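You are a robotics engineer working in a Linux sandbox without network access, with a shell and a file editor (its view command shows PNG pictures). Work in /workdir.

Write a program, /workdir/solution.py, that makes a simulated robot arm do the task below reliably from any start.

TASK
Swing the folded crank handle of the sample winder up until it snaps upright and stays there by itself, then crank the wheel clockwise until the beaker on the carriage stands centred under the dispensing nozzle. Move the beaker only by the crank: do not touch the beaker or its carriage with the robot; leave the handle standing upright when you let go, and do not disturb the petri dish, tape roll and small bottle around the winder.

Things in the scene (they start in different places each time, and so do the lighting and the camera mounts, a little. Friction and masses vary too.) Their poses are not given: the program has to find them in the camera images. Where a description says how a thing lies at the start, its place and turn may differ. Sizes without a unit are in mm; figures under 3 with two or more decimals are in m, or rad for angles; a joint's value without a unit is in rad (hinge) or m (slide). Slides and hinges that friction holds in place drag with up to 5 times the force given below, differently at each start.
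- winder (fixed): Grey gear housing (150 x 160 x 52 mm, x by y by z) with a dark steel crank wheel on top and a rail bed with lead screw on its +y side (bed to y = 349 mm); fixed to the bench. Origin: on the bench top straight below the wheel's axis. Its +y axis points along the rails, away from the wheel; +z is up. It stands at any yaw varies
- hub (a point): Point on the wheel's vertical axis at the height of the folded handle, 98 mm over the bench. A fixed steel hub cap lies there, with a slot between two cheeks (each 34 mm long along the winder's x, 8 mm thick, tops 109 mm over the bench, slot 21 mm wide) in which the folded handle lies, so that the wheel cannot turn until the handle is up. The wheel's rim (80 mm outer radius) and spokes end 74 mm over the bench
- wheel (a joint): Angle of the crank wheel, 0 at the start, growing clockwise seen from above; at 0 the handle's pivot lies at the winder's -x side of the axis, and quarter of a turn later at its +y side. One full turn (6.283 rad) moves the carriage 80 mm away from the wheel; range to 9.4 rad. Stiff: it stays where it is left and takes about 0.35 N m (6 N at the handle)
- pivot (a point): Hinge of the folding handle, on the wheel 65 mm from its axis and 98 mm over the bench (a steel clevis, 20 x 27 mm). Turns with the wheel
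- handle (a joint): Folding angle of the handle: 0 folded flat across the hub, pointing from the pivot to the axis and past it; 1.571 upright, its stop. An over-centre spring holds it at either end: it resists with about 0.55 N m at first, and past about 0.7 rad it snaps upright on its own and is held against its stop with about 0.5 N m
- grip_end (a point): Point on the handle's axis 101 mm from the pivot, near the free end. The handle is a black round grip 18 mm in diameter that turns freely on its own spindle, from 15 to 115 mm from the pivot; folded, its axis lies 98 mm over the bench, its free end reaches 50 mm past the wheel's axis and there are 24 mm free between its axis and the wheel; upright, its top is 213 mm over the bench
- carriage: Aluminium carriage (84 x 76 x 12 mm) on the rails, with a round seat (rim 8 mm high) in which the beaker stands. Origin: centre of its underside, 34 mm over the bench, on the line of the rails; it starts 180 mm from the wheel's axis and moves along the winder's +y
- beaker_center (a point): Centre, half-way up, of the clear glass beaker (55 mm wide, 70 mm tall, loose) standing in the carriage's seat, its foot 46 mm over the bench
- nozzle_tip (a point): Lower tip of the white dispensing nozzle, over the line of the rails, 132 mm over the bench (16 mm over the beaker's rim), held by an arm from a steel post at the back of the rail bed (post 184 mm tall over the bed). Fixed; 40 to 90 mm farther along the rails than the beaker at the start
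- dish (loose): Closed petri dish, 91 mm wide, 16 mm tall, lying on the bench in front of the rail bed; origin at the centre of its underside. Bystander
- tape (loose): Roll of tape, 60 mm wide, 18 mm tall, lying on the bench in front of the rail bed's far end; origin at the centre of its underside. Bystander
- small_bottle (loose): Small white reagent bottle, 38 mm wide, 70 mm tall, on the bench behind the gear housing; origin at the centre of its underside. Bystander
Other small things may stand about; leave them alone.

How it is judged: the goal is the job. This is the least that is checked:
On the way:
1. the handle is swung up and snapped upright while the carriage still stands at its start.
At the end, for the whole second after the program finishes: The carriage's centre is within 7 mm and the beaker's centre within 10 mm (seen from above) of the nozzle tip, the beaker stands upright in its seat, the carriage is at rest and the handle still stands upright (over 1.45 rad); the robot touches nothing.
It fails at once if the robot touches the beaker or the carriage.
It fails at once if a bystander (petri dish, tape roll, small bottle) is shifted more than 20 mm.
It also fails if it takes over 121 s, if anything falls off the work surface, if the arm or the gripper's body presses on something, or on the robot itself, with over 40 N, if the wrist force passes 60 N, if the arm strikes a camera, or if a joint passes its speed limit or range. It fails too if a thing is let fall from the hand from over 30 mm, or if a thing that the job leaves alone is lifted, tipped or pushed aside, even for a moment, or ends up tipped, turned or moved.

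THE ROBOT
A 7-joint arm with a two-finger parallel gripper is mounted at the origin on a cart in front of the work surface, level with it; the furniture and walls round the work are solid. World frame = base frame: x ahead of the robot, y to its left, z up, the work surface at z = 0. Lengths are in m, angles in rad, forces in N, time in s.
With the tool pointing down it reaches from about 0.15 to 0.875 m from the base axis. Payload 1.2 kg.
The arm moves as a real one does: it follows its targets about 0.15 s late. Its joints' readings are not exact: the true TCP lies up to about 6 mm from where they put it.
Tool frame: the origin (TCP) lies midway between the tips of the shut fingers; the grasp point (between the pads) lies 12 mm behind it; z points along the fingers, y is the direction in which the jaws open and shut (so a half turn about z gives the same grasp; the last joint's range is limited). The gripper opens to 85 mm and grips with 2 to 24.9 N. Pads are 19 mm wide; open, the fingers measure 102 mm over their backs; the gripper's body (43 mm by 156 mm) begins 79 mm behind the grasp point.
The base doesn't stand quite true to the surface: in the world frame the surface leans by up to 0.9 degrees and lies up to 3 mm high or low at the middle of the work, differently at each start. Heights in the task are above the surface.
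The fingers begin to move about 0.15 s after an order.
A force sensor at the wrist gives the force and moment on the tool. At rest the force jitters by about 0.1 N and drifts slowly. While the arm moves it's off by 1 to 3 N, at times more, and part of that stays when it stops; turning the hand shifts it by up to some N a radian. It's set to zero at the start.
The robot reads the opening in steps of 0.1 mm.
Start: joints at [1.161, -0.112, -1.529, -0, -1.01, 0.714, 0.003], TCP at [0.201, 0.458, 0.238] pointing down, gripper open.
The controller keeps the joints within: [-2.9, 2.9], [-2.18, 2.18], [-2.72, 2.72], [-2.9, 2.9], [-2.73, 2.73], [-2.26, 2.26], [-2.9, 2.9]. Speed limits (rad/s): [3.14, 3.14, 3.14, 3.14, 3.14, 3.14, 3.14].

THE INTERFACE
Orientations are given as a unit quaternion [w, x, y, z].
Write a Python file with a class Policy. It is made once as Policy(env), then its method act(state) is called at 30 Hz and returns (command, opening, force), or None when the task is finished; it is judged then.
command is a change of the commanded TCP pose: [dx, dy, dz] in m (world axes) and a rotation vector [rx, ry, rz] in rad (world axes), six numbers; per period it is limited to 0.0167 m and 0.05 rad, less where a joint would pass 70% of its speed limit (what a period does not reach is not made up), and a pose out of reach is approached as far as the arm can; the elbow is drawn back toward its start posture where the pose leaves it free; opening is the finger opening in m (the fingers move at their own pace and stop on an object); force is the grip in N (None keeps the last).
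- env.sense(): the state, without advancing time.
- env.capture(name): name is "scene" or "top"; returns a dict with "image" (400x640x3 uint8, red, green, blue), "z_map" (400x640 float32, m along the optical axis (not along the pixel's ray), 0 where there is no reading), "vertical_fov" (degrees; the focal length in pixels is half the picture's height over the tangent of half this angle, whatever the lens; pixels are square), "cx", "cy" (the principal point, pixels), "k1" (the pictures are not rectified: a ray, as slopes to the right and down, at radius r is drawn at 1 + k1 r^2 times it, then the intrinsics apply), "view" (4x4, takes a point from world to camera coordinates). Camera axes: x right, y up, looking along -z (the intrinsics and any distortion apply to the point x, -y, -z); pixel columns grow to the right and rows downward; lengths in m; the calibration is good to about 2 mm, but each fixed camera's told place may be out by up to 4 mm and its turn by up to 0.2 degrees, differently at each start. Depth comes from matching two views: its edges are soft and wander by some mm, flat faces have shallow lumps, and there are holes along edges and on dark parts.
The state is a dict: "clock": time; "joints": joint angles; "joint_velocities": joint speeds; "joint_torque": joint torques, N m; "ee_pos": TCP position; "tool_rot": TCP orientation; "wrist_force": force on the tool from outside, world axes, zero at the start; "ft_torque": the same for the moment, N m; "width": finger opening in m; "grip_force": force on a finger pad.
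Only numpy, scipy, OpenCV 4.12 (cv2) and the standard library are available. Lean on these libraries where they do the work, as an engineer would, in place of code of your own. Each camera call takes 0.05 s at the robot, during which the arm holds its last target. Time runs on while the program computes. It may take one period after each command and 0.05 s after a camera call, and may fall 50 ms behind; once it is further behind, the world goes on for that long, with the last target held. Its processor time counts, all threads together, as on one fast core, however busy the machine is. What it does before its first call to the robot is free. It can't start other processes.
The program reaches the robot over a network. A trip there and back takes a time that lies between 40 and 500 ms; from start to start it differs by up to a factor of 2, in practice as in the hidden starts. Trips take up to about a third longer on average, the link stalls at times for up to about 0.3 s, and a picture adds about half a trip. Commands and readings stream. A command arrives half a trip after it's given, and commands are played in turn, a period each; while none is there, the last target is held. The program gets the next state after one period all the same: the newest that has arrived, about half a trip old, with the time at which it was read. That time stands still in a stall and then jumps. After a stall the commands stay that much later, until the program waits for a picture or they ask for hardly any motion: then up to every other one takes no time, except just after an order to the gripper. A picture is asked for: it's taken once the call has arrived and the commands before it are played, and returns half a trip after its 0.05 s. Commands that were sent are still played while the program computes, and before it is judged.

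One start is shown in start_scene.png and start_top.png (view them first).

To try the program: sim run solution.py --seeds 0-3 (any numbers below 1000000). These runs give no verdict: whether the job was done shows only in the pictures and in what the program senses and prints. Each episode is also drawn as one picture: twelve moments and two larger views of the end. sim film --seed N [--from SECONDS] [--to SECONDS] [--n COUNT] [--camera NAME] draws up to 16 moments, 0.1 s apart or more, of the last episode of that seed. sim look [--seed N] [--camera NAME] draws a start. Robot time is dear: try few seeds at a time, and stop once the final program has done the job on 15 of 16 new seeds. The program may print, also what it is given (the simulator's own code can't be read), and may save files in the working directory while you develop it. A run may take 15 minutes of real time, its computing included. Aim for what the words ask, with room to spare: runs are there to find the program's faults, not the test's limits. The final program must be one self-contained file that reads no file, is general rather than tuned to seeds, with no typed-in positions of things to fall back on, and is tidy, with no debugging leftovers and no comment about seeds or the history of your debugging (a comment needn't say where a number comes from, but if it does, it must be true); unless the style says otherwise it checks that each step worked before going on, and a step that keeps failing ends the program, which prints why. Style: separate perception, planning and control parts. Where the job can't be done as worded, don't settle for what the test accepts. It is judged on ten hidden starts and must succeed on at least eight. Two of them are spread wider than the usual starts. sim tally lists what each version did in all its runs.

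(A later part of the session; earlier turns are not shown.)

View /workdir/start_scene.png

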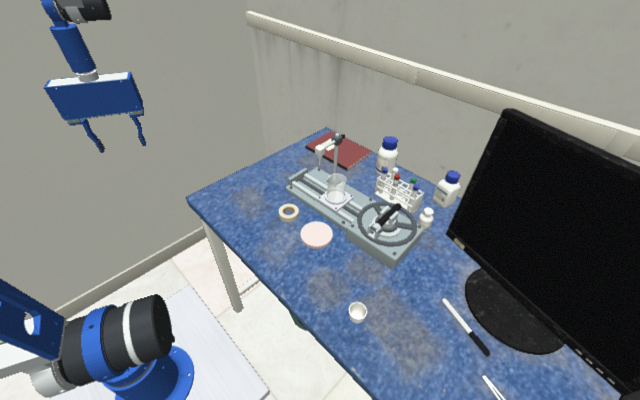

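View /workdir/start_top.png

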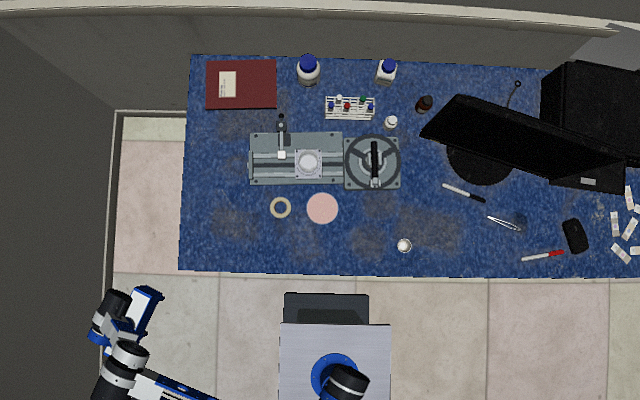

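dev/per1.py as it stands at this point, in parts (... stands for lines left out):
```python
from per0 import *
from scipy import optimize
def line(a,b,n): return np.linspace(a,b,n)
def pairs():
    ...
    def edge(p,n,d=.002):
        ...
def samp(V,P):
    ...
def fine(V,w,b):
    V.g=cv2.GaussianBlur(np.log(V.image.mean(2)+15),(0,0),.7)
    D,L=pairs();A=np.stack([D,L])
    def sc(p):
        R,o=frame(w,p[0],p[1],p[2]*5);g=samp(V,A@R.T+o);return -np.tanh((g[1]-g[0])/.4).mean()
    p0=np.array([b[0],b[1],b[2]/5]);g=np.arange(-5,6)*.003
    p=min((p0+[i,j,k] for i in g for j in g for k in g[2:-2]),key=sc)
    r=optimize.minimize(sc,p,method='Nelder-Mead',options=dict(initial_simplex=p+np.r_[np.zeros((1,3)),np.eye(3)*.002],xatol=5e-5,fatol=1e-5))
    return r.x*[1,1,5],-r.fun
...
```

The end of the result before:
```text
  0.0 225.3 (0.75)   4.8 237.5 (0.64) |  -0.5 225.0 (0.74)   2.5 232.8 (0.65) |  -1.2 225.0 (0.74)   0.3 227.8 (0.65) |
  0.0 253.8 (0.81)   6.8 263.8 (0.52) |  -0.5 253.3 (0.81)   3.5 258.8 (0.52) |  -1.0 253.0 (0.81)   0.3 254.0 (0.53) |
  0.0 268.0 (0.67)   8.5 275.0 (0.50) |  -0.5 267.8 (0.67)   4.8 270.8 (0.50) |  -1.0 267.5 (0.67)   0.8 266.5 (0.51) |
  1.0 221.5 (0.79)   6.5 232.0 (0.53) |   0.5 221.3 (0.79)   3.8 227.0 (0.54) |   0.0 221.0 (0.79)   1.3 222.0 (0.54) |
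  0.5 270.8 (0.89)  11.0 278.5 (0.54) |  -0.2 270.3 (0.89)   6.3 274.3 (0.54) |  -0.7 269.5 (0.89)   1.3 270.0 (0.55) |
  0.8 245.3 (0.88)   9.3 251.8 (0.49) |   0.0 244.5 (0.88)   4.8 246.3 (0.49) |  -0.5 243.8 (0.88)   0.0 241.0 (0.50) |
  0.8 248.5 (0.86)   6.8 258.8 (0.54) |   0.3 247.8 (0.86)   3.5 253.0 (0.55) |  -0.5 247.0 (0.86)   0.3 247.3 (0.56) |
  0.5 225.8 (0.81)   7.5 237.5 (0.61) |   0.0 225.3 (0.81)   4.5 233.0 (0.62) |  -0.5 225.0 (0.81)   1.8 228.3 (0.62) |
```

```bash
cd /workdir; cat > dev/perception.py <<'E'
"""Raise the folding crank handle of the sample winder and wind the beaker under the nozzle.

Perception  finds the winder, nozzle, carriage and handle in the camera pictures.
Planning    turns the winder's geometry into hand poses and crank strokes.
Control     streams those poses to the arm and watches the wrist force.
Task        runs the steps in order and checks each one.

Lengths are in m, angles in rad, forces in N. "Local" means the winder's frame.
"""
from dataclasses import dataclass, replace

import cv2
import numpy as np
from scipy import ndimage, optimize
from scipy.spatial.transform import Rotation

# The winder, in its own frame.
CRANK_RADIUS = 0.065
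PIVOT_Z = 0.098
HANDLE_RADIUS = 0.009
HANDLE_LENGTH = 0.115
CHEEK_TOP_Z = 0.109
RIM_RADII = (0.070, 0.080)
RIM_Z = 0.070
SCREW_Z = 0.026
CARRIAGE_HALF = (0.042, 0.038)
CARRIAGE_TOP_Z = 0.046
CARRIAGE_START_Y = 0.180
NOZZLE_BLOCK_HALF = 0.0105
NOZZLE_BLOCK_TOP_Z = 0.192
TRAVEL_PER_RAD = 0.080 / (2 * np.pi)

X, Y, Z = np.eye(3)


class StepFailed(Exception):
    """A step of the job did not work; the message says why."""


@dataclass(frozen=True)
class Frame:
    """Pose of the winder in the world."""
    rot: np.ndarray
    origin: np.ndarray

    @classmethod
    def on_bench(cls, bench, x, y, yaw):
        """The frame standing on the plane z = bench . (x, y, 1)."""
        up = np.array([-bench[0], -bench[1], 1.0])
        up /= np.linalg.norm(up)
        ahead = np.array([np.cos(yaw), np.sin(yaw), 0.0])
        ahead -= up * (ahead @ up)
        ahead /= np.linalg.norm(ahead)
        return cls(np.c_[ahead, np.cross(up, ahead), up], np.array([x, y, bench @ [x, y, 1.0]]))

    @property
    def yaw(self):
        return np.arctan2(self.rot[1, 0], self.rot[0, 0])

    def to_world(self, local):
        return np.asarray(local) @ self.rot.T + self.origin

    def to_local(self, world):
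        return (np.asarray(world) - self.origin) @ self.rot

    def shifted(self, local_shift):
        return replace(self, origin=self.to_world(local_shift))


def radial(wheel):
    """Local direction from the wheel's axis to the handle's pivot."""
    return np.array([-np.cos(wheel), np.sin(wheel), 0.0])


def tangential(wheel):
    """Local direction in which the pivot moves as the wheel turns clockwise."""
    return np.array([np.sin(wheel), np.cos(wheel), 0.0])


def handle_point(wheel, fold, reach):
    """Local point on the handle's axis, `reach` from the pivot."""
    return (CRANK_RADIUS - reach * np.cos(fold)) * radial(wheel) + (PIVOT_Z + reach * np.sin(fold)) * Z


# ---------------------------------------------------------------- perception

class View:
    """The mean of a few pictures from one camera, with that camera's lens model."""

    def __init__(self, shots):
        first = shots[0]
        grey = np.mean([shot["image"] for shot in shots], axis=(0, 3))
        self.log_grey = cv2.GaussianBlur(np.log(grey + 15.0), (0, 0), 0.7)
        depths = np.stack([shot["z_map"] for shot in shots])
        self.depth = depths.sum(0) / np.maximum((depths > 0).sum(0), 1)
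        self.focal = grey.shape[0] / 2 / np.tan(np.radians(first["vertical_fov"]) / 2)
        self.centre = np.array([first["cx"], first["cy"]])
        self.k1 = first["k1"]
        self.view = np.asarray(first["view"])

    def project(self, points):
        cam = points @ self.view[:3, :3].T + self.view[:3, 3]
        ray = cam[..., :2] * [1, -1] / -cam[..., 2:]
        return self.centre + self.focal * ray * (1 + self.k1 * (ray ** 2).sum(-1, keepdims=True))

    def cloud(self):
        """World points of all pixels that have a depth."""
        rows, cols = np.nonzero(self.depth)
        lens = np.array([[self.focal, 0, self.centre[0]], [0, self.focal, self.centre[1]], [0, 0, 1]])
        pixels = np.c_[cols, rows].astype(float)[:, None]
        ray = cv2.undistortPoints(pixels, lens, np.array([self.k1, 0, 0, 0]))[:, 0]
        cam = np.c_[ray[:, 0], -ray[:, 1], -np.ones(len(ray))] * self.depth[rows, cols, None]
        return (cam - self.view[:3, 3]) @ self.view[:3, :3]

    def contrast(self, probes):
        """How well world probes (..., n, dark/light, 3) fit the picture, from -1 to 1."""
        pixel = self.project(probes)
        level = ndimage.map_coordinates(self.log_grey, [pixel[..., 1], pixel[..., 0]], order=1, mode="nearest")
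        return np.tanh((level[..., 1] - level[..., 0]) / 0.4).mean(-1)


def edge_probes(points, towards_light, gap=0.002):
    """Pairs of points on the dark and on the light side of an edge."""
    step = gap * np.asarray(towards_light)
    return np.stack([points - step, points + step], axis=-2)


def light_plate_probes(half_x, half_y, z, count):
    """The outline of a light, level rectangle centred over the local origin."""
    along = np.linspace(-0.85, 0.85, count)[:, None]
    probes = []
    for side in (-1, 1):
        probes.append(edge_probes(side * half_x * X + along * half_y * Y + z * Z, -side * X))
        probes.append(edge_probes(side * half_y * Y + along * half_x * X + z * Z, -side * Y))
    return np.concatenate(probes)


def winder_probes():
    """Edges of the winder as it starts: rim, carriage, folded handle and lead screw."""
    spokes = np.array([radial(angle) for angle in np.linspace(0.3, 2 * np.pi - 0.3, 55)])
    probes = [edge_probes(spokes * RIM_RADII[0] + RIM_Z * Z, -spokes),
              edge_probes(spokes * RIM_RADII[1] + RIM_Z * Z, spokes),
              light_plate_probes(*CARRIAGE_HALF, CARRIAGE_TOP_Z, 14) + CARRIAGE_START_Y * Y]
    screw = np.r_[np.linspace(0.09, 0.135, 8), np.linspace(0.23, 0.33, 18)][:, None] * Y + SCREW_Z * Z
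    grip = np.linspace(-0.047, 0.047, 24)[:, None] * X + PIVOT_Z * Z
    grip_end = np.linspace(-0.006, 0.006, 5)[:, None] * Y + PIVOT_Z * Z
    for side in (-1, 1):
        probes += [edge_probes(screw + side * 0.005 * X, side * X),
                   edge_probes(grip + side * HANDLE_RADIUS * Y, side * Y),
                   edge_probes(grip_end + side * 0.050 * X, side * X)]
    return np.concatenate(probes)


def fit_bench(cloud):
    """The work surface within the arm's reach, as z = bench . (x, y, 1)."""
    near = cloud[(cloud[:, 0] > 0.3) & (cloud[:, 0] < 0.85) & (abs(cloud[:, 1]) < 0.45)]
    design = np.c_[near[:, :2], np.ones(len(near))]
    bench = np.zeros(3)
    for band in (0.02, 0.012, 0.008, 0.006, 0.006):
        flat = abs(near[:, 2] - design @ bench) < band
        bench = np.linalg.lstsq(design[flat], near[flat, 2], rcond=None)[0]
    return bench


def match_relief(cloud, bench):
    """Rough (x, y, yaw) of the winder: the best match of its relief to the height map."""
    cell, pad = 0.005, 76
    xs, ys = np.arange(0.1, 1.0, cell), np.arange(-0.7, 0.7, cell)
    height = np.clip(cloud[:, 2] - cloud[:, :2] @ bench[:2] - bench[2], 0, 0.12)
    total = np.histogram2d(cloud[:, 0], cloud[:, 1], (xs, ys), weights=height)[0]
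    count = np.histogram2d(cloud[:, 0], cloud[:, 1], (xs, ys))[0]
    heights = np.pad(total / np.maximum(count, 1), pad).astype(np.float32)
    dx, dy = np.mgrid[-pad:pad + 1, -pad:pad + 1] * cell
    matches = []
    for yaw in np.radians(np.arange(-180, 180, 4)):
        x, y = np.cos(yaw) * dx + np.sin(yaw) * dy, np.cos(yaw) * dy - np.sin(yaw) * dx
        relief = np.zeros(x.shape, np.float32)
        relief[(x > -0.055) & (x < 0.09) & (y > 0) & (y < 0.349)] = 0.018     # rail bed
        relief[(abs(x) < 0.075) & (abs(y) < 0.08)] = 0.062                    # housing and wheel
        relief[(abs(x) < 0.042) & (abs(y - CARRIAGE_START_Y) < 0.038)] = 0.055  # carriage and beaker
        relief[(x > -0.075) & (x < 0.05) & (abs(y) < 0.012)] = 0.1            # folded handle
        mask = ((abs(x) < 0.1) & (y > -0.105) & (y < 0.36)).astype(np.float32)
        cost, _, (col, row), _ = cv2.minMaxLoc(cv2.matchTemplate(heights, relief, cv2.TM_SQDIFF, mask=mask))
        matches.append((cost / mask.sum(), xs[row] + cell / 2, ys[col] + cell / 2, yaw))
    return min(matches)[1:]


def fit_edges(view, bench, guess):
    """Refine (x, y, yaw) on the edges in the picture; returns the frame and its contrast."""
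    probes = winder_probes()
    scale = np.array([0.003, 0.003, 0.015])

    def frame(steps):
        return Frame.on_bench(bench, *(guess + scale * steps))

    def cost(steps):
        return -view.contrast(frame(steps).to_world(probes))

    start = min(np.mgrid[-5:6, -5:6, -4:5].reshape(3, -1).T, key=cost)
    simplex = start + 0.7 * np.r_[np.zeros((1, 3)), np.eye(3)]
    best = optimize.minimize(cost, start, method="Nelder-Mead",
                             options={"initial_simplex": simplex, "xatol": 0.02, "fatol": 1e-4})
    return frame(best.x), -best.fun


def scan_rails(view, frame, probes, first, last):
    """Where between two local y the probes fit best, and their contrast there."""
    ys = np.arange(first, last, 0.00025)
    fit = view.contrast(frame.to_world(probes + ys[:, None, None, None] * Y))
    fit = ndimage.gaussian_filter1d(fit, 2.0)
    return ys[fit.argmax()], fit.max()


def find_nozzle(view, frame):
    """Local y of the nozzle, from the white block straight over its tip."""
    block = light_plate_probes(NOZZLE_BLOCK_HALF, NOZZLE_BLOCK_HALF, NOZZLE_BLOCK_TOP_Z, 7)
    return scan_rails(view, frame, block, CARRIAGE_START_Y + 0.025, CARRIAGE_START_Y + 0.115)


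def find_carriage(view, frame):
    """Local y of the carriage."""
    plate = light_plate_probes(*CARRIAGE_HALF, CARRIAGE_TOP_Z, 14)
    return scan_rails(view, frame, plate, CARRIAGE_START_Y - 0.01, CARRIAGE_START_Y + 0.125)

E
cat > dev/exp1_tail.py <<'E'

# ---- experiment
import pickle,time
PERIOD=1/30
def down(yaw): return Rotation.from_matrix(np.c_[[-np.cos(yaw),-np.sin(yaw),0],[-np.sin(yaw),np.cos(yaw),0],[0,0,-1]])
class Policy:
    def __init__(s,env): s.env=env;s.g=None;s.log=[];s.open=.085;s.force=20;s.tag='';s.shots=[]
    def act(s,st):
        s.st=st
        if s.g is None:
            s.pos=st['ee_pos'].copy();s.rot=Rotation.from_quat(np.roll(st['tool_rot'],-1));s.g=s.run()
        c=next(s.g,None)
        s.log.append((s.tag,s.pos.copy(),s.rot.as_matrix(),st))
        if c is None: pickle.dump((s.log,s.F.rot,s.F.origin,s.shots),open('data/log_%d.pkl'%(s.F.origin[0]*1e4),'wb'));print(s.F.origin)
        return c
    def step(s,p,r=None):
        r=s.rot if r is None else r
        c=np.r_[p-s.pos,(r*s.rot.inv()).as_rotvec()];s.pos=np.array(p);s.rot=r
        yield c,s.open,s.force
    def wait(s,t):
        for i in range(int(t*30)): yield from s.step(s.pos)
    def path(s,f,T):
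        n=int(T*30)
        for i in range(1,n+1):
            u=i/n;u=u*u*(3-2*u);yield from s.step(*f(u))
    def move(s,p,r,T):
        p0,r0=s.pos,s.rot;v=(r*r0.inv()).as_rotvec()
        yield from s.path(lambda u:(p0+u*(p-p0),Rotation.from_rotvec(u*v)*r0),T)
    def snap(s): s.shots.append((s.tag,s.env.capture('top'),s.env.capture('scene')))
    def run(s):
        V=View([s.env.capture('top') for i in range(2)]);P=V.cloud();b=fit_bench(P);F,q=fit_edges(V,b,match_relief(P,b));s.F=F
        ny,q2=find_nozzle(V,F);print(q,ny,q2,find_carriage(V,F));s.snap()
        W=F.to_world;R=down(F.yaw)
        s.tag='transit';s.open=.018
        yield from s.move(s.pos+.05*Z,s.rot,.7)
        yield from s.move(W([0,0,.29]),R,3)
        yield from s.move(W([0,0,.128]),R,1.5)
        yield from s.wait(1.2)
        s.tag='touch';f0=s.st['wrist_force']
        for i in range(120):
            yield from s.step(s.pos-Z*.008/30)
            if (s.st['wrist_force']-f0)[2]>5:break
        yield from s.wait(1)
        dz=F.to_local(s.st['ee_pos'])[2]-.109;print('dz',dz);F=F.shifted(dz*Z);W=F.to_world
        s.tag='over';yield from s.move(W([0,0,.13]),R,.6);s.open=.045
        yield from s.move(W([.038,0,.13]),R,.8)
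        yield from s.move(W([.038,0,.087]),R,1.2);yield from s.wait(1)
        s.tag='close';s.open=0;yield from s.wait(2)
        s.tag='swing'
        yield from s.path(lambda u:(W(handle_point(0,u*1.55,.103)-.011*Z),R),6);yield from s.wait(1)
        s.tag='open';s.open=.06;yield from s.wait(1.5);s.snap()
        yield from s.move(W(handle_point(0,np.pi/2,.075)),R,.8);yield from s.wait(.8)
        s.tag='close2';s.open=0;s.force=24.9;yield from s.wait(2)
        s.tag='crank'
        yield from s.path(lambda u:(W(handle_point(u*2,np.pi/2,.075)),down(F.yaw-2*u)),6);yield from s.wait(1)
        s.tag='open2';s.open=.06;yield from s.wait(1.5);s.snap()
        yield from s.move(s.pos+.1*Z,s.rot,1);yield from s.wait(.8);s.snap()
E
cat dev/perception.py dev/exp1_tail.py > dev/exp1.py; sim run dev/exp1.py --seeds 0-1
cat > dev/show.py <<'E'
import pickle,sys,numpy as np
from scipy.spatial.transform import Rotation
log,R,o,shots=pickle.load(open(sys.argv[1],'rb'));k=int(sys.argv[2]);tags=sys.argv[3:]
np.set_printoptions(precision=1,suppress=True,linewidth=200,formatter={'float':lambda x:'%6.1f'%x})
for i,(t,p,r,s) in enumerate(log):
    if i%k==0 and (not tags or t in tags):
        m=Rotation.from_quat(np.roll(s['tool_rot'],-1))
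        print('%-8s %5.2f'%(t,s['clock']),(p-o)@R*1e3,(s['ee_pos']-o)@R*1e3,'F',s['wrist_force']@R,'M',s['ft_torque']@R*10,'w %.1f g %.1f'%(s['width']*1e3,s['grip_force']),'re',np.degrees((m*Rotation.from_matrix(r).inv()).as_rotvec()@R),'j7 %.2f'%s['joints'][6])
E
ls data pics
```

```text
seed 0: ran (47.08 s, 0.59 s of it while the program computed)
  peaks (forces smoothed over 0.04 s; joint_speed as a share of its limit): {'wrist_N': 15.74, 'joint_speed': 0.25}
  printed:
    0.6415358192167127 0.26750000000000007 0.581391280383804 (np.float64(0.1805), np.float64(0.5560763118498047))
    dz 0.0014469097596436359
    [ 0.53409288 -0.09752449  0.00387003]
seed 1: ran (47.63 s, 1.27 s of it while the program computed)
  peaks (forces smoothed over 0.04 s; joint_speed as a share of its limit): {'wrist_N': 16.38, 'joint_speed': 0.23}
  printed:
    0.5495246977436079 0.22075 0.6881045842783715 (np.float64(0.1785), np.float64(0.5290422194363701))
    dz 0.003780369130743144
    [ 4.85864084e-01 -5.39616275e-02  2.33771642e-05]
seed 0 drawn, picture: /workdir/pics/film_10_0.png
seed 1 drawn, picture: /workdir/pics/film_10_1.png
2 run
data:
F.pkl
cap_1799213818828_884.pkl
cap_1799213819051_882.pkl
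cap_1799213819542_878.pkl
cap_1799213820654_880.pkl
cap_1799213831706_916.pkl
cap_1799213831816_922.pkl
cap_1799213831957_913.pkl
cap_1799213833184_919.pkl
log_4858.pkl
log_5340.pkl

pics:
all_scene.png
all_top.png
film_10_0.png
film_10_1.png
r.png
ra.png
rb.png
z.png
```

View /workdir/pics/film_10_0.png

```bash
cd /workdir; python3 dev/show.py data/log_5340.pkl 8
```

```bash
cd /workdir; python3 dev/show.py data/log_4858.pkl 10 | tail -n +18
```

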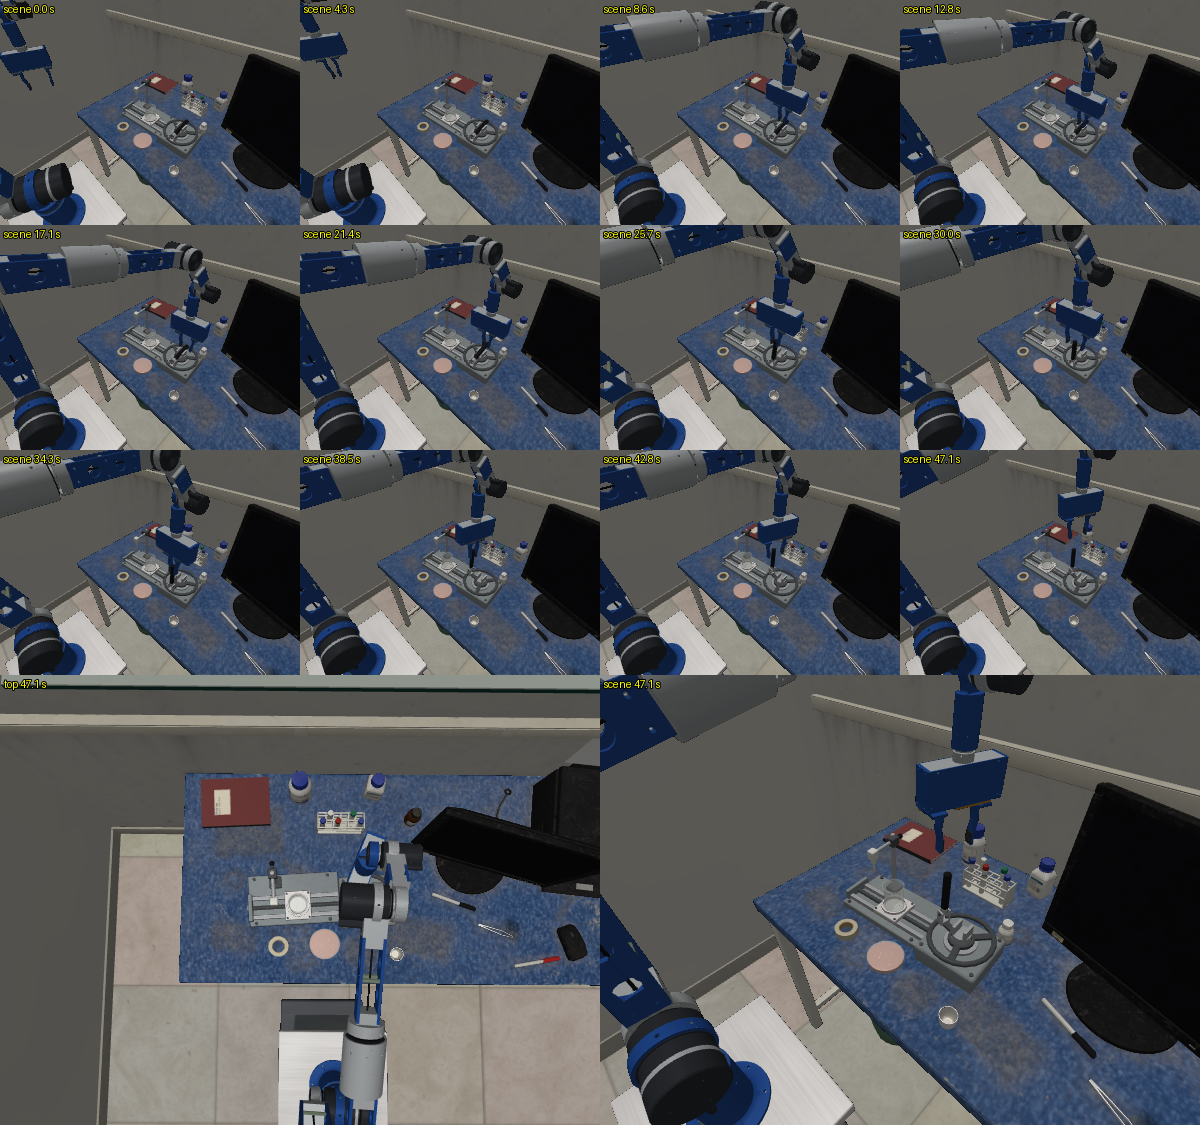

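```text
transit   0.00 [-303.0  576.1  228.2] [-303.0  576.1  227.9] F [   0.0    0.0    0.0] M [  -0.0   -0.0   -0.0] w 84.7 g 0.0 re [   0.0   -0.0    0.0] j7 0.00
transit   3.20 [-303.0  576.2  247.5] [-303.0  576.1  227.9] F [   0.0    0.0   -0.1] M [   0.1   -0.0    0.1] w 84.7 g 0.0 re [   0.0   -0.0    0.0] j7 0.00
transit   3.52 [-303.0  576.4  273.1] [-303.0  576.1  228.4] F [   0.2    0.3   -0.6] M [   0.1    0.0   -0.0] w 84.7 g 0.0 re [  -0.0    0.0    0.0] j7 0.00
transit   3.78 [-301.2  573.2  277.9] [-301.1  576.9  244.9] F [   0.0   -0.4    0.5] M [   0.0   -0.0    0.0] w 57.7 g 0.0 re [   0.1   -0.2    0.3] j7 0.00
transit   4.04 [-288.3  548.5  278.4] [-300.1  576.7  268.0] F [   0.0    0.1    0.6] M [   0.1    0.0   -0.1] w 24.2 g 0.0 re [   0.3   -0.3    2.9] j7 0.00
transit   4.28 [-264.7  503.7  279.4] [-299.6  576.0  279.5] F [   0.0    0.3   -0.1] M [   0.3    0.1   -0.1] w 18.1 g 0.0 re [   0.3   -0.2    7.7] j7 0.00
transit   4.59 [-233.3  443.8  280.7] [-288.9  557.0  282.3] F [   0.5    0.3   -0.9] M [   0.2    0.2   -0.0] w 18.1 g 0.0 re [   0.3   -0.2   12.2] j7 0.00
transit   4.85 [-196.3  373.5  282.1] [-268.9  518.5  282.1] F [   0.2   -0.7   -0.6] M [   0.1    0.1    0.0] w 18.1 g 0.0 re [   0.2   -0.2   15.7] j7 -0.00
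transit   5.12 [-156.5  297.8  283.7] [-239.5  463.0  283.4] F [  -1.1    0.4   -0.7] M [   0.1   -0.0   -0.0] w 18.1 g 0.0 re [   0.1   -0.2   17.9] j7 -0.02
transit   5.38 [-116.4  221.5  285.3] [-203.9  395.9  285.0] F [  -0.0    0.5   -0.3] M [   0.1   -0.0    0.1] w 18.1 g 0.0 re [   0.1   -0.2   19.0] j7 -0.06
transit   5.66 [ -78.6  149.5  286.9] [-163.7  319.4  286.6] F [   1.0    0.6    0.7] M [  -0.1   -0.1    0.0] w 18.1 g 0.0 re [   0.0   -0.2   18.6] j7 -0.13
transit   5.90 [ -45.5   86.5  288.2] [-130.1  249.5  285.8] F [   0.7   -2.4    1.4] M [  -0.2   -0.2    0.0] w 18.1 g 0.0 re [  -0.1    0.0   17.9] j7 -0.18
transit   6.19 [ -19.7   37.5  289.2] [ -87.9  169.3  287.6] F [   0.3   -1.4    0.5] M [  -0.2   -0.3    0.0] w 18.1 g 0.0 re [  -0.1   -0.1   14.4] j7 -0.23
transit   6.45 [  -3.9    7.3  289.8] [ -54.9  104.1  289.0] F [   0.8   -0.2   -0.4] M [  -0.2   -0.4    0.2] w 18.1 g 0.0 re [  -0.2   -0.1   10.6] j7 -0.25
transit   6.72 [  -0.0   -0.0  289.1] [ -27.5   48.8  290.2] F [   1.9   -1.9    1.2] M [  -0.5   -0.3    0.1] w 18.1 g 0.0 re [  -0.2   -0.1    5.4] j7 -0.25
transit   6.99 [  -0.0   -0.0  269.6] [  -6.3   13.2  291.6] F [   1.4   -1.2    0.5] M [  -0.5   -0.3    0.1] w 18.1 g 0.0 re [  -0.2   -0.3    1.4] j7 -0.24
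transit   7.25 [  -0.0   -0.0  233.0] [   2.0    1.3  291.8] F [   0.9   -0.7   -0.3] M [  -0.5   -0.4    0.0] w 18.1 g 0.0 re [  -0.2   -0.4    0.0] j7 -0.24
transit   7.52 [   0.0   -0.0  190.3] [   4.5    1.2  281.0] F [   1.1   -0.9    0.2] M [  -0.2   -0.3    0.1] w 18.1 g 0.0 re [  -0.2   -0.5    0.0] j7 -0.24
transit   7.77 [   0.0   -0.0  152.3] [   4.1    2.0  248.3] F [   0.4   -0.4    0.3] M [  -0.4   -0.4    0.1] w 18.1 g 0.0 re [  -0.1   -0.3    0.1] j7 -0.24
transit   8.05 [   0.0   -0.0  130.1] [   3.3    0.5  206.3] F [   0.6   -0.2   -0.8] M [  -0.3   -0.3    0.2] w 18.1 g 0.0 re [  -0.2   -0.5   -0.1] j7 -0.23
transit   8.31 [   0.0   -0.0  128.0] [   3.0   -0.1  167.8] F [   0.8   -1.3   -0.2] M [  -0.3   -0.3    0.1] w 18.1 g 0.0 re [  -0.2   -0.5   -0.2] j7 -0.23
transit   8.57 [   0.0   -0.0  128.0] [   2.8   -0.3  138.7] F [   1.1   -1.2   -0.9] M [  -0.4   -0.3    0.2] w 18.1 g 0.0 re [  -0.2   -0.4   -0.2] j7 -0.23
transit   8.83 [   0.0   -0.0  128.0] [   3.0   -0.5  130.9] F [   0.9   -0.8   -0.1] M [  -0.2   -0.3    0.1] w 18.1 g 0.0 re [  -0.2   -0.4   -0.2] j7 -0.23
transit   9.11 [   0.0   -0.0  128.0] [   3.1   -0.3  130.5] F [   0.7   -0.9    0.1] M [  -0.3   -0.3    0.1] w 18.1 g 0.0 re [  -0.2   -0.4   -0.2] j7 -0.23
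touch     9.37 [   0.0   -0.0  127.7] [   3.0   -0.0  130.3] F [   1.1   -0.9   -0.0] M [  -0.4   -0.4    0.2] w 18.1 g 0.0 re [  -0.2   -0.4   -0.2] j7 -0.23
touch     9.65 [   0.0   -0.0  125.6] [   3.0    0.1  130.3] F [   0.9   -1.0    0.2] M [  -0.3   -0.3    0.1] w 18.1 g 0.0 re [  -0.2   -0.4   -0.2] j7 -0.23
touch     9.88 [   0.0   -0.0  123.5] [   3.0    0.1  130.2] F [   0.9   -1.0   -0.0] M [  -0.4   -0.4    0.0] w 18.1 g 0.0 re [  -0.2   -0.4   -0.2] j7 -0.23
touch    10.15 [   0.0   -0.1  121.3] [   3.0    0.1  128.5] F [   1.0   -0.5   -0.1] M [  -0.3   -0.3    0.1] w 18.1 g 0.0 re [  -0.2   -0.4   -0.2] j7 -0.23
touch    10.45 [   0.0   -0.1  119.2] [   3.0    0.1  126.3] F [   0.9   -0.6   -0.1] M [  -0.4   -0.3    0.1] w 18.1 g 0.0 re [  -0.2   -0.4   -0.2] j7 -0.23
touch    10.72 [   0.0   -0.1  117.1] [   3.0    0.1  124.1] F [   1.0   -0.9    0.5] M [  -0.3   -0.3    0.1] w 18.1 g 0.0 re [  -0.2   -0.4   -0.2] j7 -0.23
touch    10.97 [   0.0   -0.1  114.9] [   3.0    0.0  122.1] F [   1.0   -1.1    0.1] M [  -0.3   -0.4    0.2] w 18.1 g 0.0 re [  -0.2   -0.4   -0.2] j7 -0.23
touch    11.25 [   0.0   -0.1  112.8] [   3.0    0.1  119.9] F [   0.9   -0.8    0.0] M [  -0.4   -0.3    0.0] w 18.1 g 0.0 re [  -0.2   -0.4   -0.2] j7 -0.23
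touch    11.51 [   0.0   -0.1  110.7] [   3.0    0.0  117.8] F [   1.0   -0.8   -0.3] M [  -0.3   -0.2    0.1] w 18.1 g 0.0 re [  -0.2   -0.4   -0.2] j7 -0.23
touch    11.79 [   0.0   -0.2  108.5] [   3.0    0.0  115.5] F [   1.0   -0.9   -0.2] M [  -0.3   -0.3    0.2] w 18.1 g 0.0 re [  -0.2   -0.4   -0.2] j7 -0.23
touch    12.03 [   0.0   -0.2  106.4] [   3.0   -0.0  113.7] F [   0.9   -1.1   -0.2] M [  -0.4   -0.3    0.0] w 18.1 g 0.0 re [  -0.2   -0.4   -0.2] j7 -0.23
touch    12.31 [   0.0   -0.2  104.3] [   3.0   -0.0  111.4] F [   0.9   -0.8    0.1] M [  -0.3   -0.3    0.2] w 18.1 g 0.0 re [  -0.2   -0.4   -0.2] j7 -0.23
touch    12.56 [   0.0   -0.2  102.1] [   3.0   -0.1  110.5] F [   0.4   -0.7    3.8] M [   0.0    0.6    0.2] w 18.1 g 1.9 re [  -0.2   -0.4   -0.2] j7 -0.23
touch    12.84 [   0.0   -0.2  101.9] [   3.0   -0.1  110.5] F [  -1.2   -0.5    9.8] M [   1.5    3.8    0.3] w 18.1 g 4.8 re [  -0.2   -0.4   -0.1] j7 -0.23
touch    13.12 [   0.0   -0.2  101.9] [   3.1   -0.1  110.4] F [  -2.4   -0.2   14.1] M [   2.6    6.3    0.5] w 18.1 g 7.0 re [  -0.2   -0.4   -0.1] j7 -0.23
touch    13.38 [   0.0   -0.2  101.9] [   3.1   -0.1  110.4] F [  -2.8   -0.1   15.2] M [   3.0    7.2    0.6] w 18.1 g 7.6 re [  -0.2   -0.4   -0.1] j7 -0.23
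over     13.65 [   0.0   -0.2  102.1] [   3.1   -0.1  110.4] F [  -3.0    0.1   15.3] M [   2.9    7.2    0.6] w 18.1 g 7.6 re [  -0.2   -0.4   -0.1] j7 -0.23
over     13.93 [   0.0   -0.1  116.7] [   3.1   -0.1  110.4] F [  -2.9   -0.2   15.5] M [   3.0    7.3    0.6] w 18.1 g 7.6 re [  -0.2   -0.4   -0.1] j7 -0.23
over     14.18 [   0.0   -0.0  131.2] [   3.1   -0.1  110.4] F [  -2.9   -0.1   15.4] M [   3.0    7.3    0.6] w 18.1 g 7.6 re [  -0.2   -0.4   -0.1] j7 -0.23
over     14.44 [   7.8   -0.0  131.4] [   3.0   -0.0  110.6] F [   1.6   -0.9   -0.6] M [  -0.5   -0.8    0.2] w 18.1 g 0.0 re [  -0.2   -0.4   -0.2] j7 -0.23
over     14.70 [  26.0    0.0  131.4] [   3.2    0.1  126.3] F [   1.4   -0.9   -0.1] M [  -0.4   -0.6    0.1] w 18.1 g 0.0 re [  -0.2   -0.4   -0.2] j7 -0.23
over     14.98 [  37.8    0.0  131.4] [   6.5   -0.1  135.0] F [   0.4   -0.7   -0.2] M [  -0.3   -0.3    0.2] w 31.1 g 0.0 re [  -0.2   -0.4   -0.2] j7 -0.23
over     15.26 [  38.0    0.0  127.2] [  23.7   -0.0  134.3] F [   0.7   -0.9   -0.3] M [  -0.4   -0.3    0.2] w 44.9 g 0.0 re [  -0.2   -0.4   -0.2] j7 -0.23
over     15.50 [  38.0    0.0  115.3] [  38.6   -0.1  133.7] F [   1.4   -1.2    0.4] M [  -0.4   -0.4    0.0] w 45.0 g 0.0 re [  -0.2   -0.6   -0.1] j7 -0.22
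over     15.75 [  38.0   -0.0  101.2] [  41.1    0.1  132.0] F [   1.3   -1.0   -0.1] M [  -0.3   -0.3    0.2] w 45.0 g 0.0 re [  -0.2   -0.4   -0.2] j7 -0.22
over     16.02 [  38.0    0.0   90.7] [  43.0   -0.4  123.1] F [   1.2   -1.5    0.3] M [  -0.4   -0.3    0.1] w 45.0 g 0.0 re [  -0.2   -0.7   -0.2] j7 -0.22
over     16.31 [  38.0    0.0   88.4] [  41.0    0.0  106.7] F [   0.9   -1.5    0.2] M [  -0.3   -0.3    0.0] w 45.0 g 0.0 re [  -0.2   -0.4   -0.2] j7 -0.22
over     16.56 [  38.0    0.0   88.4] [  40.9    0.1   95.5] F [   0.6   -1.0   -0.2] M [  -0.3   -0.3    0.1] w 45.0 g 0.0 re [  -0.2   -0.4   -0.2] j7 -0.22
over     16.85 [  38.0    0.0   88.4] [  41.0    0.1   91.0] F [   1.0   -0.7    0.1] M [  -0.3   -0.3    0.1] w 45.0 g 0.0 re [  -0.2   -0.4   -0.2] j7 -0.22
over     17.11 [  38.0    0.0   88.4] [  41.0    0.1   90.8] F [   0.9   -0.8    0.3] M [  -0.3   -0.4    0.2] w 45.0 g 0.0 re [  -0.2   -0.4   -0.2] j7 -0.22
close    17.38 [  38.0    0.0   88.4] [  41.1    0.0   90.8] F [   1.0   -0.9    0.0] M [  -0.4   -0.4    0.1] w 45.0 g 0.0 re [  -0.2   -0.4   -0.2] j7 -0.22
close    17.65 [  38.0    0.0   88.4] [  41.1    0.0   90.7] F [   0.9   -1.0   -0.1] M [  -0.4   -0.3    0.1] w 45.0 g 0.0 re [  -0.2   -0.4   -0.2] j7 -0.22
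close    17.92 [  38.0    0.0   88.4] [  41.1    0.0   90.7] F [   0.9   -0.8    0.1] M [  -0.4   -0.3    0.1] w 36.0 g 0.0 re [  -0.2   -0.4   -0.2] j7 -0.22
close    18.18 [  38.0    0.0   88.4] [  41.1   -1.6   90.7] F [   1.2   -0.5   -0.1] M [   0.9   -0.5    1.1] w 17.6 g 20.0 re [  -0.2   -0.5   -0.3] j7 -0.22
close    18.45 [  38.0    0.0   88.4] [  41.1   -1.5   90.7] F [   0.5   -1.8    0.2] M [  -2.0    0.1    1.1] w 17.6 g 20.0 re [  -0.2   -0.5   -0.2] j7 -0.22
close    18.72 [  38.0    0.0   88.4] [  41.2   -1.5   90.7] F [   1.2   -1.1    0.0] M [  -0.7   -0.7    1.3] w 17.6 g 20.0 re [  -0.2   -0.5   -0.3] j7 -0.22
close    18.99 [  38.0    0.0   88.4] [  41.1   -1.4   90.7] F [   1.5   -2.0   -0.5] M [  -2.2   -1.4    1.1] w 17.6 g 20.0 re [  -0.3   -0.4   -0.2] j7 -0.22
swing    19.24 [  38.0    0.0   88.5] [  41.1   -1.4   90.7] F [   1.8   -2.2   -0.5] M [  -3.2   -2.0    0.9] w 17.6 g 20.0 re [  -0.4   -0.4   -0.2] j7 -0.22
swing    19.50 [  38.0   -0.0   89.6] [  41.1   -1.2   90.7] F [   1.9   -4.0   -0.3] M [  -6.0   -2.1    1.4] w 17.6 g 20.0 re [  -0.3   -0.4   -0.2] j7 -0.22
swing    19.76 [  37.9   -0.0   92.4] [  41.1   -1.1   90.7] F [   2.1   -5.1   -0.4] M [  -8.4   -2.3    1.7] w 17.6 g 20.0 re [  -0.3   -0.4   -0.2] j7 -0.22
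swing    20.05 [  37.7    0.0   96.8] [  41.1   -1.0   90.7] F [   2.5   -6.0   -0.7] M [  -9.8   -3.2    1.8] w 17.6 g 20.0 re [  -0.3   -0.4   -0.2] j7 -0.22
swing    20.26 [  37.0   -0.0  102.5] [  41.1   -1.0   90.7] F [   2.8   -5.9   -1.0] M [  -9.8   -3.5    1.7] w 17.6 g 20.0 re [  -0.3   -0.4   -0.1] j7 -0.22
swing    20.58 [  35.9   -0.0  109.4] [  41.1   -0.9   91.4] F [   4.3   -6.4   -6.2] M [ -10.4   -6.5    1.9] w 17.6 g 20.0 re [  -0.2   -0.3   -0.1] j7 -0.22
swing    20.79 [  33.9   -0.0  117.1] [  41.0   -0.9   93.7] F [   4.4   -6.9   -7.2] M [ -10.8   -8.3    1.7] w 17.6 g 20.0 re [  -0.2   -0.3   -0.1] j7 -0.22
swing    21.10 [  31.1    0.0  125.5] [  40.3   -0.9  101.2] F [   5.0   -6.4   -6.5] M [ -10.6   -8.4    1.5] w 17.6 g 20.0 re [  -0.2   -0.3   -0.2] j7 -0.22
swing    21.39 [  27.3    0.0  134.2] [  38.9   -0.9  109.8] F [   4.5   -6.1   -6.2] M [ -10.6   -8.6    1.4] w 17.6 g 20.0 re [  -0.2   -0.4   -0.2] j7 -0.22
swing    21.66 [  22.4   -0.0  143.0] [  36.7   -0.9  118.5] F [   4.5   -5.8   -5.8] M [ -10.5   -8.8    1.4] w 17.6 g 20.0 re [  -0.2   -0.4   -0.2] j7 -0.22
swing    21.89 [  16.4    0.0  151.5] [  34.1   -0.9  126.6] F [   4.6   -6.5   -4.9] M [ -10.7   -8.8    1.2] w 17.6 g 20.0 re [  -0.3   -0.5   -0.2] j7 -0.22
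swing    22.15 [   9.5    0.0  159.6] [  30.1   -0.9  135.8] F [   4.5   -5.9   -4.4] M [ -10.4   -8.7    1.1] w 17.6 g 20.0 re [  -0.3   -0.6   -0.2] j7 -0.22
swing    22.44 [   1.8   -0.0  166.9] [  24.2   -0.9  146.2] F [   3.9   -5.6   -2.9] M [ -10.3   -7.7    1.0] w 17.6 g 20.0 re [  -0.3   -0.6   -0.2] j7 -0.23
swing    22.69 [  -6.5   -0.0  173.2] [  20.7   -1.0  151.4] F [   3.4   -6.0   -1.9] M [ -10.2   -6.7    0.9] w 17.6 g 20.0 re [  -0.3   -0.6   -0.2] j7 -0.23
swing    22.98 [ -15.2   -0.0  178.6] [  12.8   -0.9  161.2] F [   1.7   -5.9   -1.9] M [ -10.4   -4.8    0.7] w 17.6 g 20.0 re [  -0.2   -0.4   -0.3] j7 -0.23
swing    23.25 [ -23.8   -0.0  182.9] [   4.4   -1.0  169.5] F [   2.0   -5.9   -0.0] M [ -10.1   -3.9    0.5] w 17.6 g 20.0 re [  -0.2   -0.4   -0.3] j7 -0.23
swing    23.51 [ -32.3   -0.0  186.1] [  -3.8   -1.0  176.1] F [   1.6   -5.1    0.7] M [ -10.0   -3.2    0.2] w 17.6 g 20.0 re [  -0.3   -0.4   -0.3] j7 -0.24
swing    23.78 [ -40.1    0.0  188.4] [ -12.9   -1.0  182.0] F [   1.9   -5.5    2.5] M [ -10.0   -2.5    0.1] w 17.6 g 20.0 re [  -0.3   -0.4   -0.5] j7 -0.24
swing    24.01 [ -47.2   -0.0  189.9] [ -20.4   -1.0  185.9] F [   0.4   -5.8    2.9] M [ -10.2   -1.7    0.1] w 17.6 g 20.0 re [  -0.3   -0.4   -0.7] j7 -0.24
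swing    24.32 [ -53.2    0.0  190.8] [ -30.4   -1.1  190.1] F [   0.1   -6.2    4.1] M [ -10.3   -0.7    0.1] w 17.6 g 20.0 re [  -0.3   -0.3   -0.8] j7 -0.24
swing    24.58 [ -57.9    0.0  191.2] [ -37.9   -1.1  192.5] F [   0.0   -6.1    4.9] M [ -10.2   -0.1   -0.0] w 17.6 g 20.0 re [  -0.3   -0.3   -0.8] j7 -0.24
swing    24.82 [ -61.1    0.0  191.4] [ -43.5   -1.0  193.8] F [  -0.8   -6.3    4.6] M [ -10.3    0.4   -0.1] w 17.6 g 20.0 re [  -0.2   -0.3   -0.8] j7 -0.25
swing    25.12 [ -62.7   -0.0  191.4] [ -50.8   -1.1  195.1] F [  -1.0   -6.6    5.4] M [ -10.4    1.2   -0.0] w 17.6 g 20.0 re [  -0.2   -0.2   -0.9] j7 -0.25
swing    25.39 [ -62.9    0.0  191.4] [ -55.6   -1.1  195.6] F [  -1.3   -6.5    5.9] M [ -10.5    1.8   -0.1] w 17.6 g 20.0 re [  -0.2   -0.2   -0.9] j7 -0.25
swing    25.65 [ -62.9    0.0  191.4] [ -60.2   -1.0  196.0] F [  -1.6   -6.9    6.4] M [ -11.3    2.6    0.0] w 17.6 g 20.0 re [  -0.2    0.1   -0.9] j7 -0.25
swing    25.92 [ -62.9    0.0  191.4] [ -61.9   -0.9  196.0] F [  -1.7   -6.6    6.3] M [ -10.8    2.7   -0.1] w 17.6 g 20.0 re [  -0.2    0.1   -0.9] j7 -0.25
swing    26.18 [ -62.9    0.0  191.4] [ -62.0   -0.9  196.0] F [  -1.6   -6.6    6.5] M [ -10.8    2.6   -0.0] w 17.6 g 20.0 re [  -0.2    0.1   -0.9] j7 -0.25
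open     26.46 [ -62.9    0.0  191.4] [ -62.1   -0.8  196.1] F [  -1.7   -6.5    6.6] M [ -10.8    2.6   -0.0] w 17.6 g 20.0 re [  -0.2    0.1   -0.9] j7 -0.25
open     26.68 [ -62.9    0.0  191.4] [ -62.1   -0.8  196.0] F [  -1.7   -6.6    6.5] M [ -10.9    2.6   -0.1] w 17.6 g 20.0 re [  -0.2    0.1   -0.9] j7 -0.25
open     26.92 [ -62.9    0.0  191.4] [ -59.9    2.2  194.6] F [   1.6   -1.2    0.6] M [  -1.9   -0.8    0.1] w 25.6 g 0.3 re [   0.2   -0.3   -0.3] j7 -0.26
open     27.25 [ -62.9    0.0  191.4] [ -58.2    7.8  192.6] F [   1.0   -1.2   -0.4] M [  -0.3   -0.3    0.2] w 59.4 g 0.0 re [   0.5   -0.4    0.2] j7 -0.26
open     27.51 [ -62.9    0.0  191.4] [ -57.7    8.2  193.1] F [   1.4   -0.3    0.4] M [  -0.2   -0.3    0.1] w 60.0 g 0.0 re [   0.5   -0.5    0.3] j7 -0.27
open     29.18 [ -62.9    0.0  191.1] [ -60.0   -0.2  193.6] F [   1.1   -0.7    0.1] M [  -0.3   -0.3    0.1] w 60.0 g 0.0 re [  -0.2   -0.4   -0.2] j7 -0.27
open     29.43 [ -63.7   -0.0  185.0] [ -60.0   -0.2  193.6] F [   0.9   -0.8    0.1] M [  -0.4   -0.4    0.1] w 60.0 g 0.0 re [  -0.2   -0.4   -0.2] j7 -0.27
open     29.70 [ -64.7   -0.0  177.1] [ -60.0   -0.2  193.6] F [   1.1   -0.7   -0.2] M [  -0.3   -0.3    0.1] w 60.0 g 0.0 re [  -0.2   -0.4   -0.2] j7 -0.27
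open     29.99 [ -65.0   -0.0  174.4] [ -60.5   -0.1  188.7] F [   1.1   -0.1   -0.3] M [  -0.3   -0.3    0.1] w 60.0 g 0.0 re [  -0.2   -0.4   -0.2] j7 -0.27
open     30.15 [ -65.0   -0.0  174.4] [ -61.2    0.1  183.8] F [   0.5   -0.9    0.4] M [  -0.3   -0.3    0.1] w 60.0 g 0.0 re [  -0.2   -0.4   -0.2] j7 -0.27
open     30.52 [ -65.0   -0.0  174.4] [ -62.0    0.2  177.0] F [   1.1   -0.9    0.1] M [  -0.4   -0.3    0.2] w 60.0 g 0.0 re [  -0.2   -0.4   -0.1] j7 -0.27
close2   30.77 [ -65.0   -0.0  174.4] [ -62.0    0.1  176.8] F [   1.2   -0.6    0.1] M [  -0.4   -0.2    0.1] w 60.0 g 0.0 re [  -0.2   -0.4   -0.2] j7 -0.27
close2   31.03 [ -65.0   -0.0  174.4] [ -62.0    0.1  176.7] F [   0.8   -0.8    0.2] M [  -0.4   -0.4    0.1] w 60.0 g 0.0 re [  -0.2   -0.4   -0.2] j7 -0.27
close2   31.32 [ -65.0   -0.0  174.4] [ -62.0    0.0  176.7] F [   1.1   -0.7    0.3] M [  -0.3   -0.3    0.2] w 59.8 g 0.0 re [  -0.2   -0.4   -0.2] j7 -0.27
close2   31.57 [ -65.0   -0.0  174.4] [ -62.0    0.0  176.7] F [   1.1   -0.9    0.4] M [  -0.3   -0.4    0.1] w 32.1 g 0.0 re [  -0.2   -0.4   -0.2] j7 -0.27
close2   31.82 [ -65.0   -0.0  174.4] [ -62.0   -1.6  176.8] F [   1.5   -1.9   -0.4] M [  -1.9   -0.7    0.4] w 17.6 g 24.9 re [  -0.3   -0.4   -0.2] j7 -0.27
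close2   32.06 [ -65.0   -0.0  174.4] [ -62.0   -1.7  176.8] F [   1.5   -0.5    0.0] M [   0.6   -1.4    0.1] w 17.6 g 24.9 re [  -0.2   -0.4   -0.3] j7 -0.27
close2   32.38 [ -65.0   -0.0  174.4] [ -62.0   -1.6  176.7] F [   1.5   -1.1   -0.6] M [  -0.4   -1.2    0.1] w 17.6 g 24.9 re [  -0.2   -0.4   -0.2] j7 -0.27
close2   32.59 [ -65.0   -0.0  174.4] [ -62.0   -1.7  176.8] F [   1.5   -1.3   -0.4] M [  -0.3   -1.5    0.2] w 17.6 g 24.9 re [  -0.2   -0.4   -0.2] j7 -0.27
crank    32.88 [ -65.0    0.4  174.4] [ -62.1   -1.6  176.7] F [   1.8   -1.3   -0.4] M [  -0.5   -1.5    0.2] w 17.6 g 24.9 re [  -0.2   -0.4    0.1] j7 -0.27
crank    33.18 [ -65.0    2.2  174.4] [ -62.0   -1.6  176.8] F [   1.9   -1.9   -0.3] M [  -2.0   -1.8    0.1] w 17.6 g 24.9 re [  -0.3   -0.4    1.7] j7 -0.27
crank    33.46 [ -64.8    5.3  174.4] [ -62.1   -1.5  176.8] F [   2.1   -2.6   -0.8] M [  -3.1   -2.3    0.3] w 17.6 g 24.9 re [  -0.4   -0.3    4.3] j7 -0.26
crank    33.70 [ -64.3    9.6  174.4] [ -62.0   -1.3  176.8] F [   2.2   -6.0   -1.2] M [  -9.0   -2.1    0.3] w 17.6 g 24.9 re [  -0.5   -0.3    6.9] j7 -0.24
crank    33.98 [ -63.3   14.8  174.4] [ -62.0    1.3  176.8] F [   1.8   -6.7   -1.3] M [  -9.5   -2.3    0.3] w 17.6 g 24.9 re [  -0.5   -0.3    9.1] j7 -0.19
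crank    34.24 [ -61.6   20.8  174.4] [ -61.7    5.3  176.8] F [   2.0   -6.8   -1.5] M [  -9.5   -2.1    0.3] w 17.6 g 24.9 re [  -0.5   -0.2   11.2] j7 -0.12
crank    34.52 [ -59.0   27.2  174.4] [ -60.9   10.5  176.8] F [   2.3   -6.3   -0.9] M [ -10.0   -1.9    0.3] w 17.6 g 24.9 re [  -0.5   -0.2   12.8] j7 -0.03
crank    34.77 [ -55.5   33.9  174.4] [ -59.7   15.8  176.8] F [   2.0   -6.6   -0.6] M [ -10.0   -1.7    0.4] w 17.6 g 24.9 re [  -0.5   -0.2   14.6] j7 0.06
crank    35.03 [ -50.9   40.5  174.4] [ -57.8   21.8  176.8] F [   2.8   -7.9   -2.0] M [ -10.9   -3.1    0.4] w 17.6 g 24.9 re [  -0.6   -0.2   15.8] j7 0.18
crank    35.31 [ -45.2   46.7  174.4] [ -54.9   28.2  176.8] F [   1.3   -8.3    2.2] M [ -11.5   -2.6    0.3] w 17.6 g 24.9 re [  -0.7   -0.2   16.4] j7 0.31
crank    35.57 [ -38.7   52.2  174.4] [ -51.4   34.2  176.7] F [   2.6   -9.8    1.2] M [ -12.4   -2.5    0.4] w 17.6 g 24.9 re [  -0.7   -0.1   17.3] j7 0.44
crank    35.80 [ -31.4   56.9  174.4] [ -47.5   39.4  176.8] F [   2.0   -9.2    1.0] M [ -12.7   -1.9    0.4] w 17.6 g 24.9 re [  -0.7    0.1   18.5] j7 0.57
crank    36.12 [ -23.6   60.6  174.4] [ -40.9   46.2  176.8] F [  -0.0  -10.0    1.9] M [ -13.0   -1.0    0.4] w 17.6 g 24.9 re [  -0.7    0.3   16.9] j7 0.75
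crank    36.38 [ -15.6   63.1  174.4] [ -35.0   50.8  176.8] F [  -1.1   -9.9    1.7] M [ -13.0    0.2    0.5] w 17.6 g 25.0 re [  -0.7    0.5   16.9] j7 0.89
crank    36.62 [  -7.7   64.5  174.4] [ -29.4   54.4  176.7] F [  -1.5   -9.3    2.8] M [ -12.9    0.8    0.5] w 17.6 g 25.0 re [  -0.7    0.7   17.3] j7 1.01
crank    36.92 [  -0.2   65.0  174.4] [ -22.4   57.7  176.7] F [  -1.9   -9.3    2.7] M [ -12.6    1.1    0.6] w 17.6 g 25.1 re [  -0.6    1.0   15.6] j7 1.17
crank    37.18 [   6.8   64.6  174.4] [ -15.6   60.0  176.7] F [  -3.7   -9.3    3.7] M [ -11.4    2.3    0.5] w 17.6 g 25.1 re [  -0.5    1.2   14.5] j7 1.30
crank    37.45 [  12.9   63.7  174.4] [  -8.9   61.3  176.8] F [  -4.7   -8.1    3.5] M [  -9.7    3.4    0.5] w 17.6 g 25.2 re [  -0.5    1.4   13.2] j7 1.42
crank    37.70 [  18.0   62.4  174.4] [  -2.8   62.0  176.7] F [  -4.9   -7.6    4.4] M [  -8.9    4.2    0.5] w 17.6 g 25.2 re [  -0.4    1.5   12.0] j7 1.52
crank    37.99 [  22.1   61.1  174.4] [   3.7   62.0  176.8] F [  -5.5   -6.3    4.4] M [  -7.9    4.9    0.5] w 17.6 g 25.2 re [  -0.3    1.6    9.6] j7 1.63
crank    38.25 [  25.0   60.0  174.4] [   8.6   61.7  176.8] F [  -7.0   -6.6    5.1] M [  -8.0    5.7    0.6] w 17.6 g 25.2 re [  -0.3    1.7    7.7] j7 1.71
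crank    38.52 [  26.7   59.3  174.4] [  12.7   61.0  176.8] F [  -6.9   -6.6    5.3] M [  -8.4    6.3    0.5] w 17.6 g 25.2 re [  -0.3    1.7    5.3] j7 1.78
crank    38.77 [  27.0   59.1  174.4] [  15.7   60.4  176.8] F [  -6.5   -5.9    5.3] M [  -8.0    6.7    0.4] w 17.6 g 25.2 re [  -0.3    1.7    2.7] j7 1.83
crank    39.02 [  27.0   59.1  174.4] [  17.6   59.8  176.8] F [  -6.9   -5.7    5.2] M [  -7.6    6.8    0.3] w 17.6 g 25.2 re [  -0.3    1.8    0.8] j7 1.87
crank    39.33 [  27.0   59.1  174.4] [  18.5   59.6  176.8] F [  -7.2   -5.4    5.0] M [  -7.4    7.0    0.4] w 17.6 g 25.2 re [  -0.3    1.8   -0.1] j7 1.88
crank    39.55 [  27.0   59.1  174.4] [  18.6   59.6  176.8] F [  -7.1   -5.6    5.1] M [  -7.4    7.0    0.5] w 17.6 g 25.2 re [  -0.3    1.8   -0.1] j7 1.88
open2    39.86 [  27.0   59.1  174.4] [  18.6   59.6  176.8] F [  -7.1   -5.5    5.3] M [  -7.4    6.9    0.5] w 17.6 g 25.2 re [  -0.3    1.8   -0.2] j7 1.88
open2    40.06 [  27.0   59.1  174.4] [  18.6   59.6  176.8] F [  -7.2   -5.5    5.1] M [  -7.4    7.0    0.4] w 17.6 g 25.2 re [  -0.3    1.8   -0.2] j7 1.88
open2    40.37 [  27.0   59.1  174.4] [  21.1   62.7  176.4] F [  -2.9   -2.8    1.6] M [  -1.1    4.2    0.3] w 21.2 g 1.0 re [   0.1    1.4   -0.1] j7 1.88
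open2    40.64 [  27.0   59.1  174.4] [  28.7   62.1  175.9] F [  -0.5   -2.7    0.4] M [  -0.9    0.3    0.2] w 55.1 g 0.0 re [  -0.1    0.4   -0.0] j7 1.88
open2    40.90 [  27.0   59.1  174.4] [  29.8   60.4  176.4] F [  -0.5   -2.3    0.2] M [  -0.8    0.2    0.2] w 60.0 g 0.0 re [  -0.2    0.3   -0.1] j7 1.88
open2    41.17 [  27.0   59.1  174.4] [  30.1   60.2  176.6] F [  -0.5   -2.2    0.3] M [  -0.8    0.2    0.2] w 60.0 g 0.0 re [  -0.3    0.3   -0.1] j7 1.88
open2    42.70 [  27.0   59.2  188.2] [  29.9   59.0  176.6] F [  -0.4   -2.2    0.1] M [  -0.9    0.2    0.2] w 60.0 g 0.0 re [  -0.3    0.3   -0.2] j7 1.88
open2    42.93 [  27.0   59.5  224.4] [  30.0   59.0  176.7] F [  -0.6   -2.1    0.0] M [  -0.8    0.2    0.2] w 60.0 g 0.0 re [  -0.3    0.3   -0.2] j7 1.88
open2    43.23 [  27.0   59.8  260.7] [  30.3   59.1  186.9] F [  -0.5   -2.4    0.5] M [  -0.8    0.1    0.3] w 60.0 g 0.0 re [  -0.3    0.4   -0.2] j7 1.88
open2    43.49 [  27.0   59.9  274.4] [  30.4   59.3  218.2] F [  -0.2   -2.0    0.2] M [  -0.8    0.1    0.2] w 60.0 g 0.0 re [  -0.3    0.4   -0.2] j7 1.88
open2    43.75 [  27.0   59.9  274.4] [  30.4   59.5  254.9] F [  -0.9   -2.4    0.7] M [  -0.8    0.2    0.2] w 60.0 g 0.0 re [  -0.3    0.2   -0.2] j7 1.88
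open2    44.03 [  27.0   59.9  274.4] [  30.0   59.7  275.8] F [  -0.6   -2.7    0.5] M [  -0.8    0.2    0.3] w 60.0 g 0.0 re [  -0.3    0.2   -0.2] j7 1.88
open2    44.29 [  27.0   59.9  274.4] [  29.7   59.8  277.2] F [  -0.5   -2.2    0.1] M [  -0.9    0.2    0.2] w 60.0 g 0.0 re [  -0.3    0.3   -0.2] j7 1.88
```

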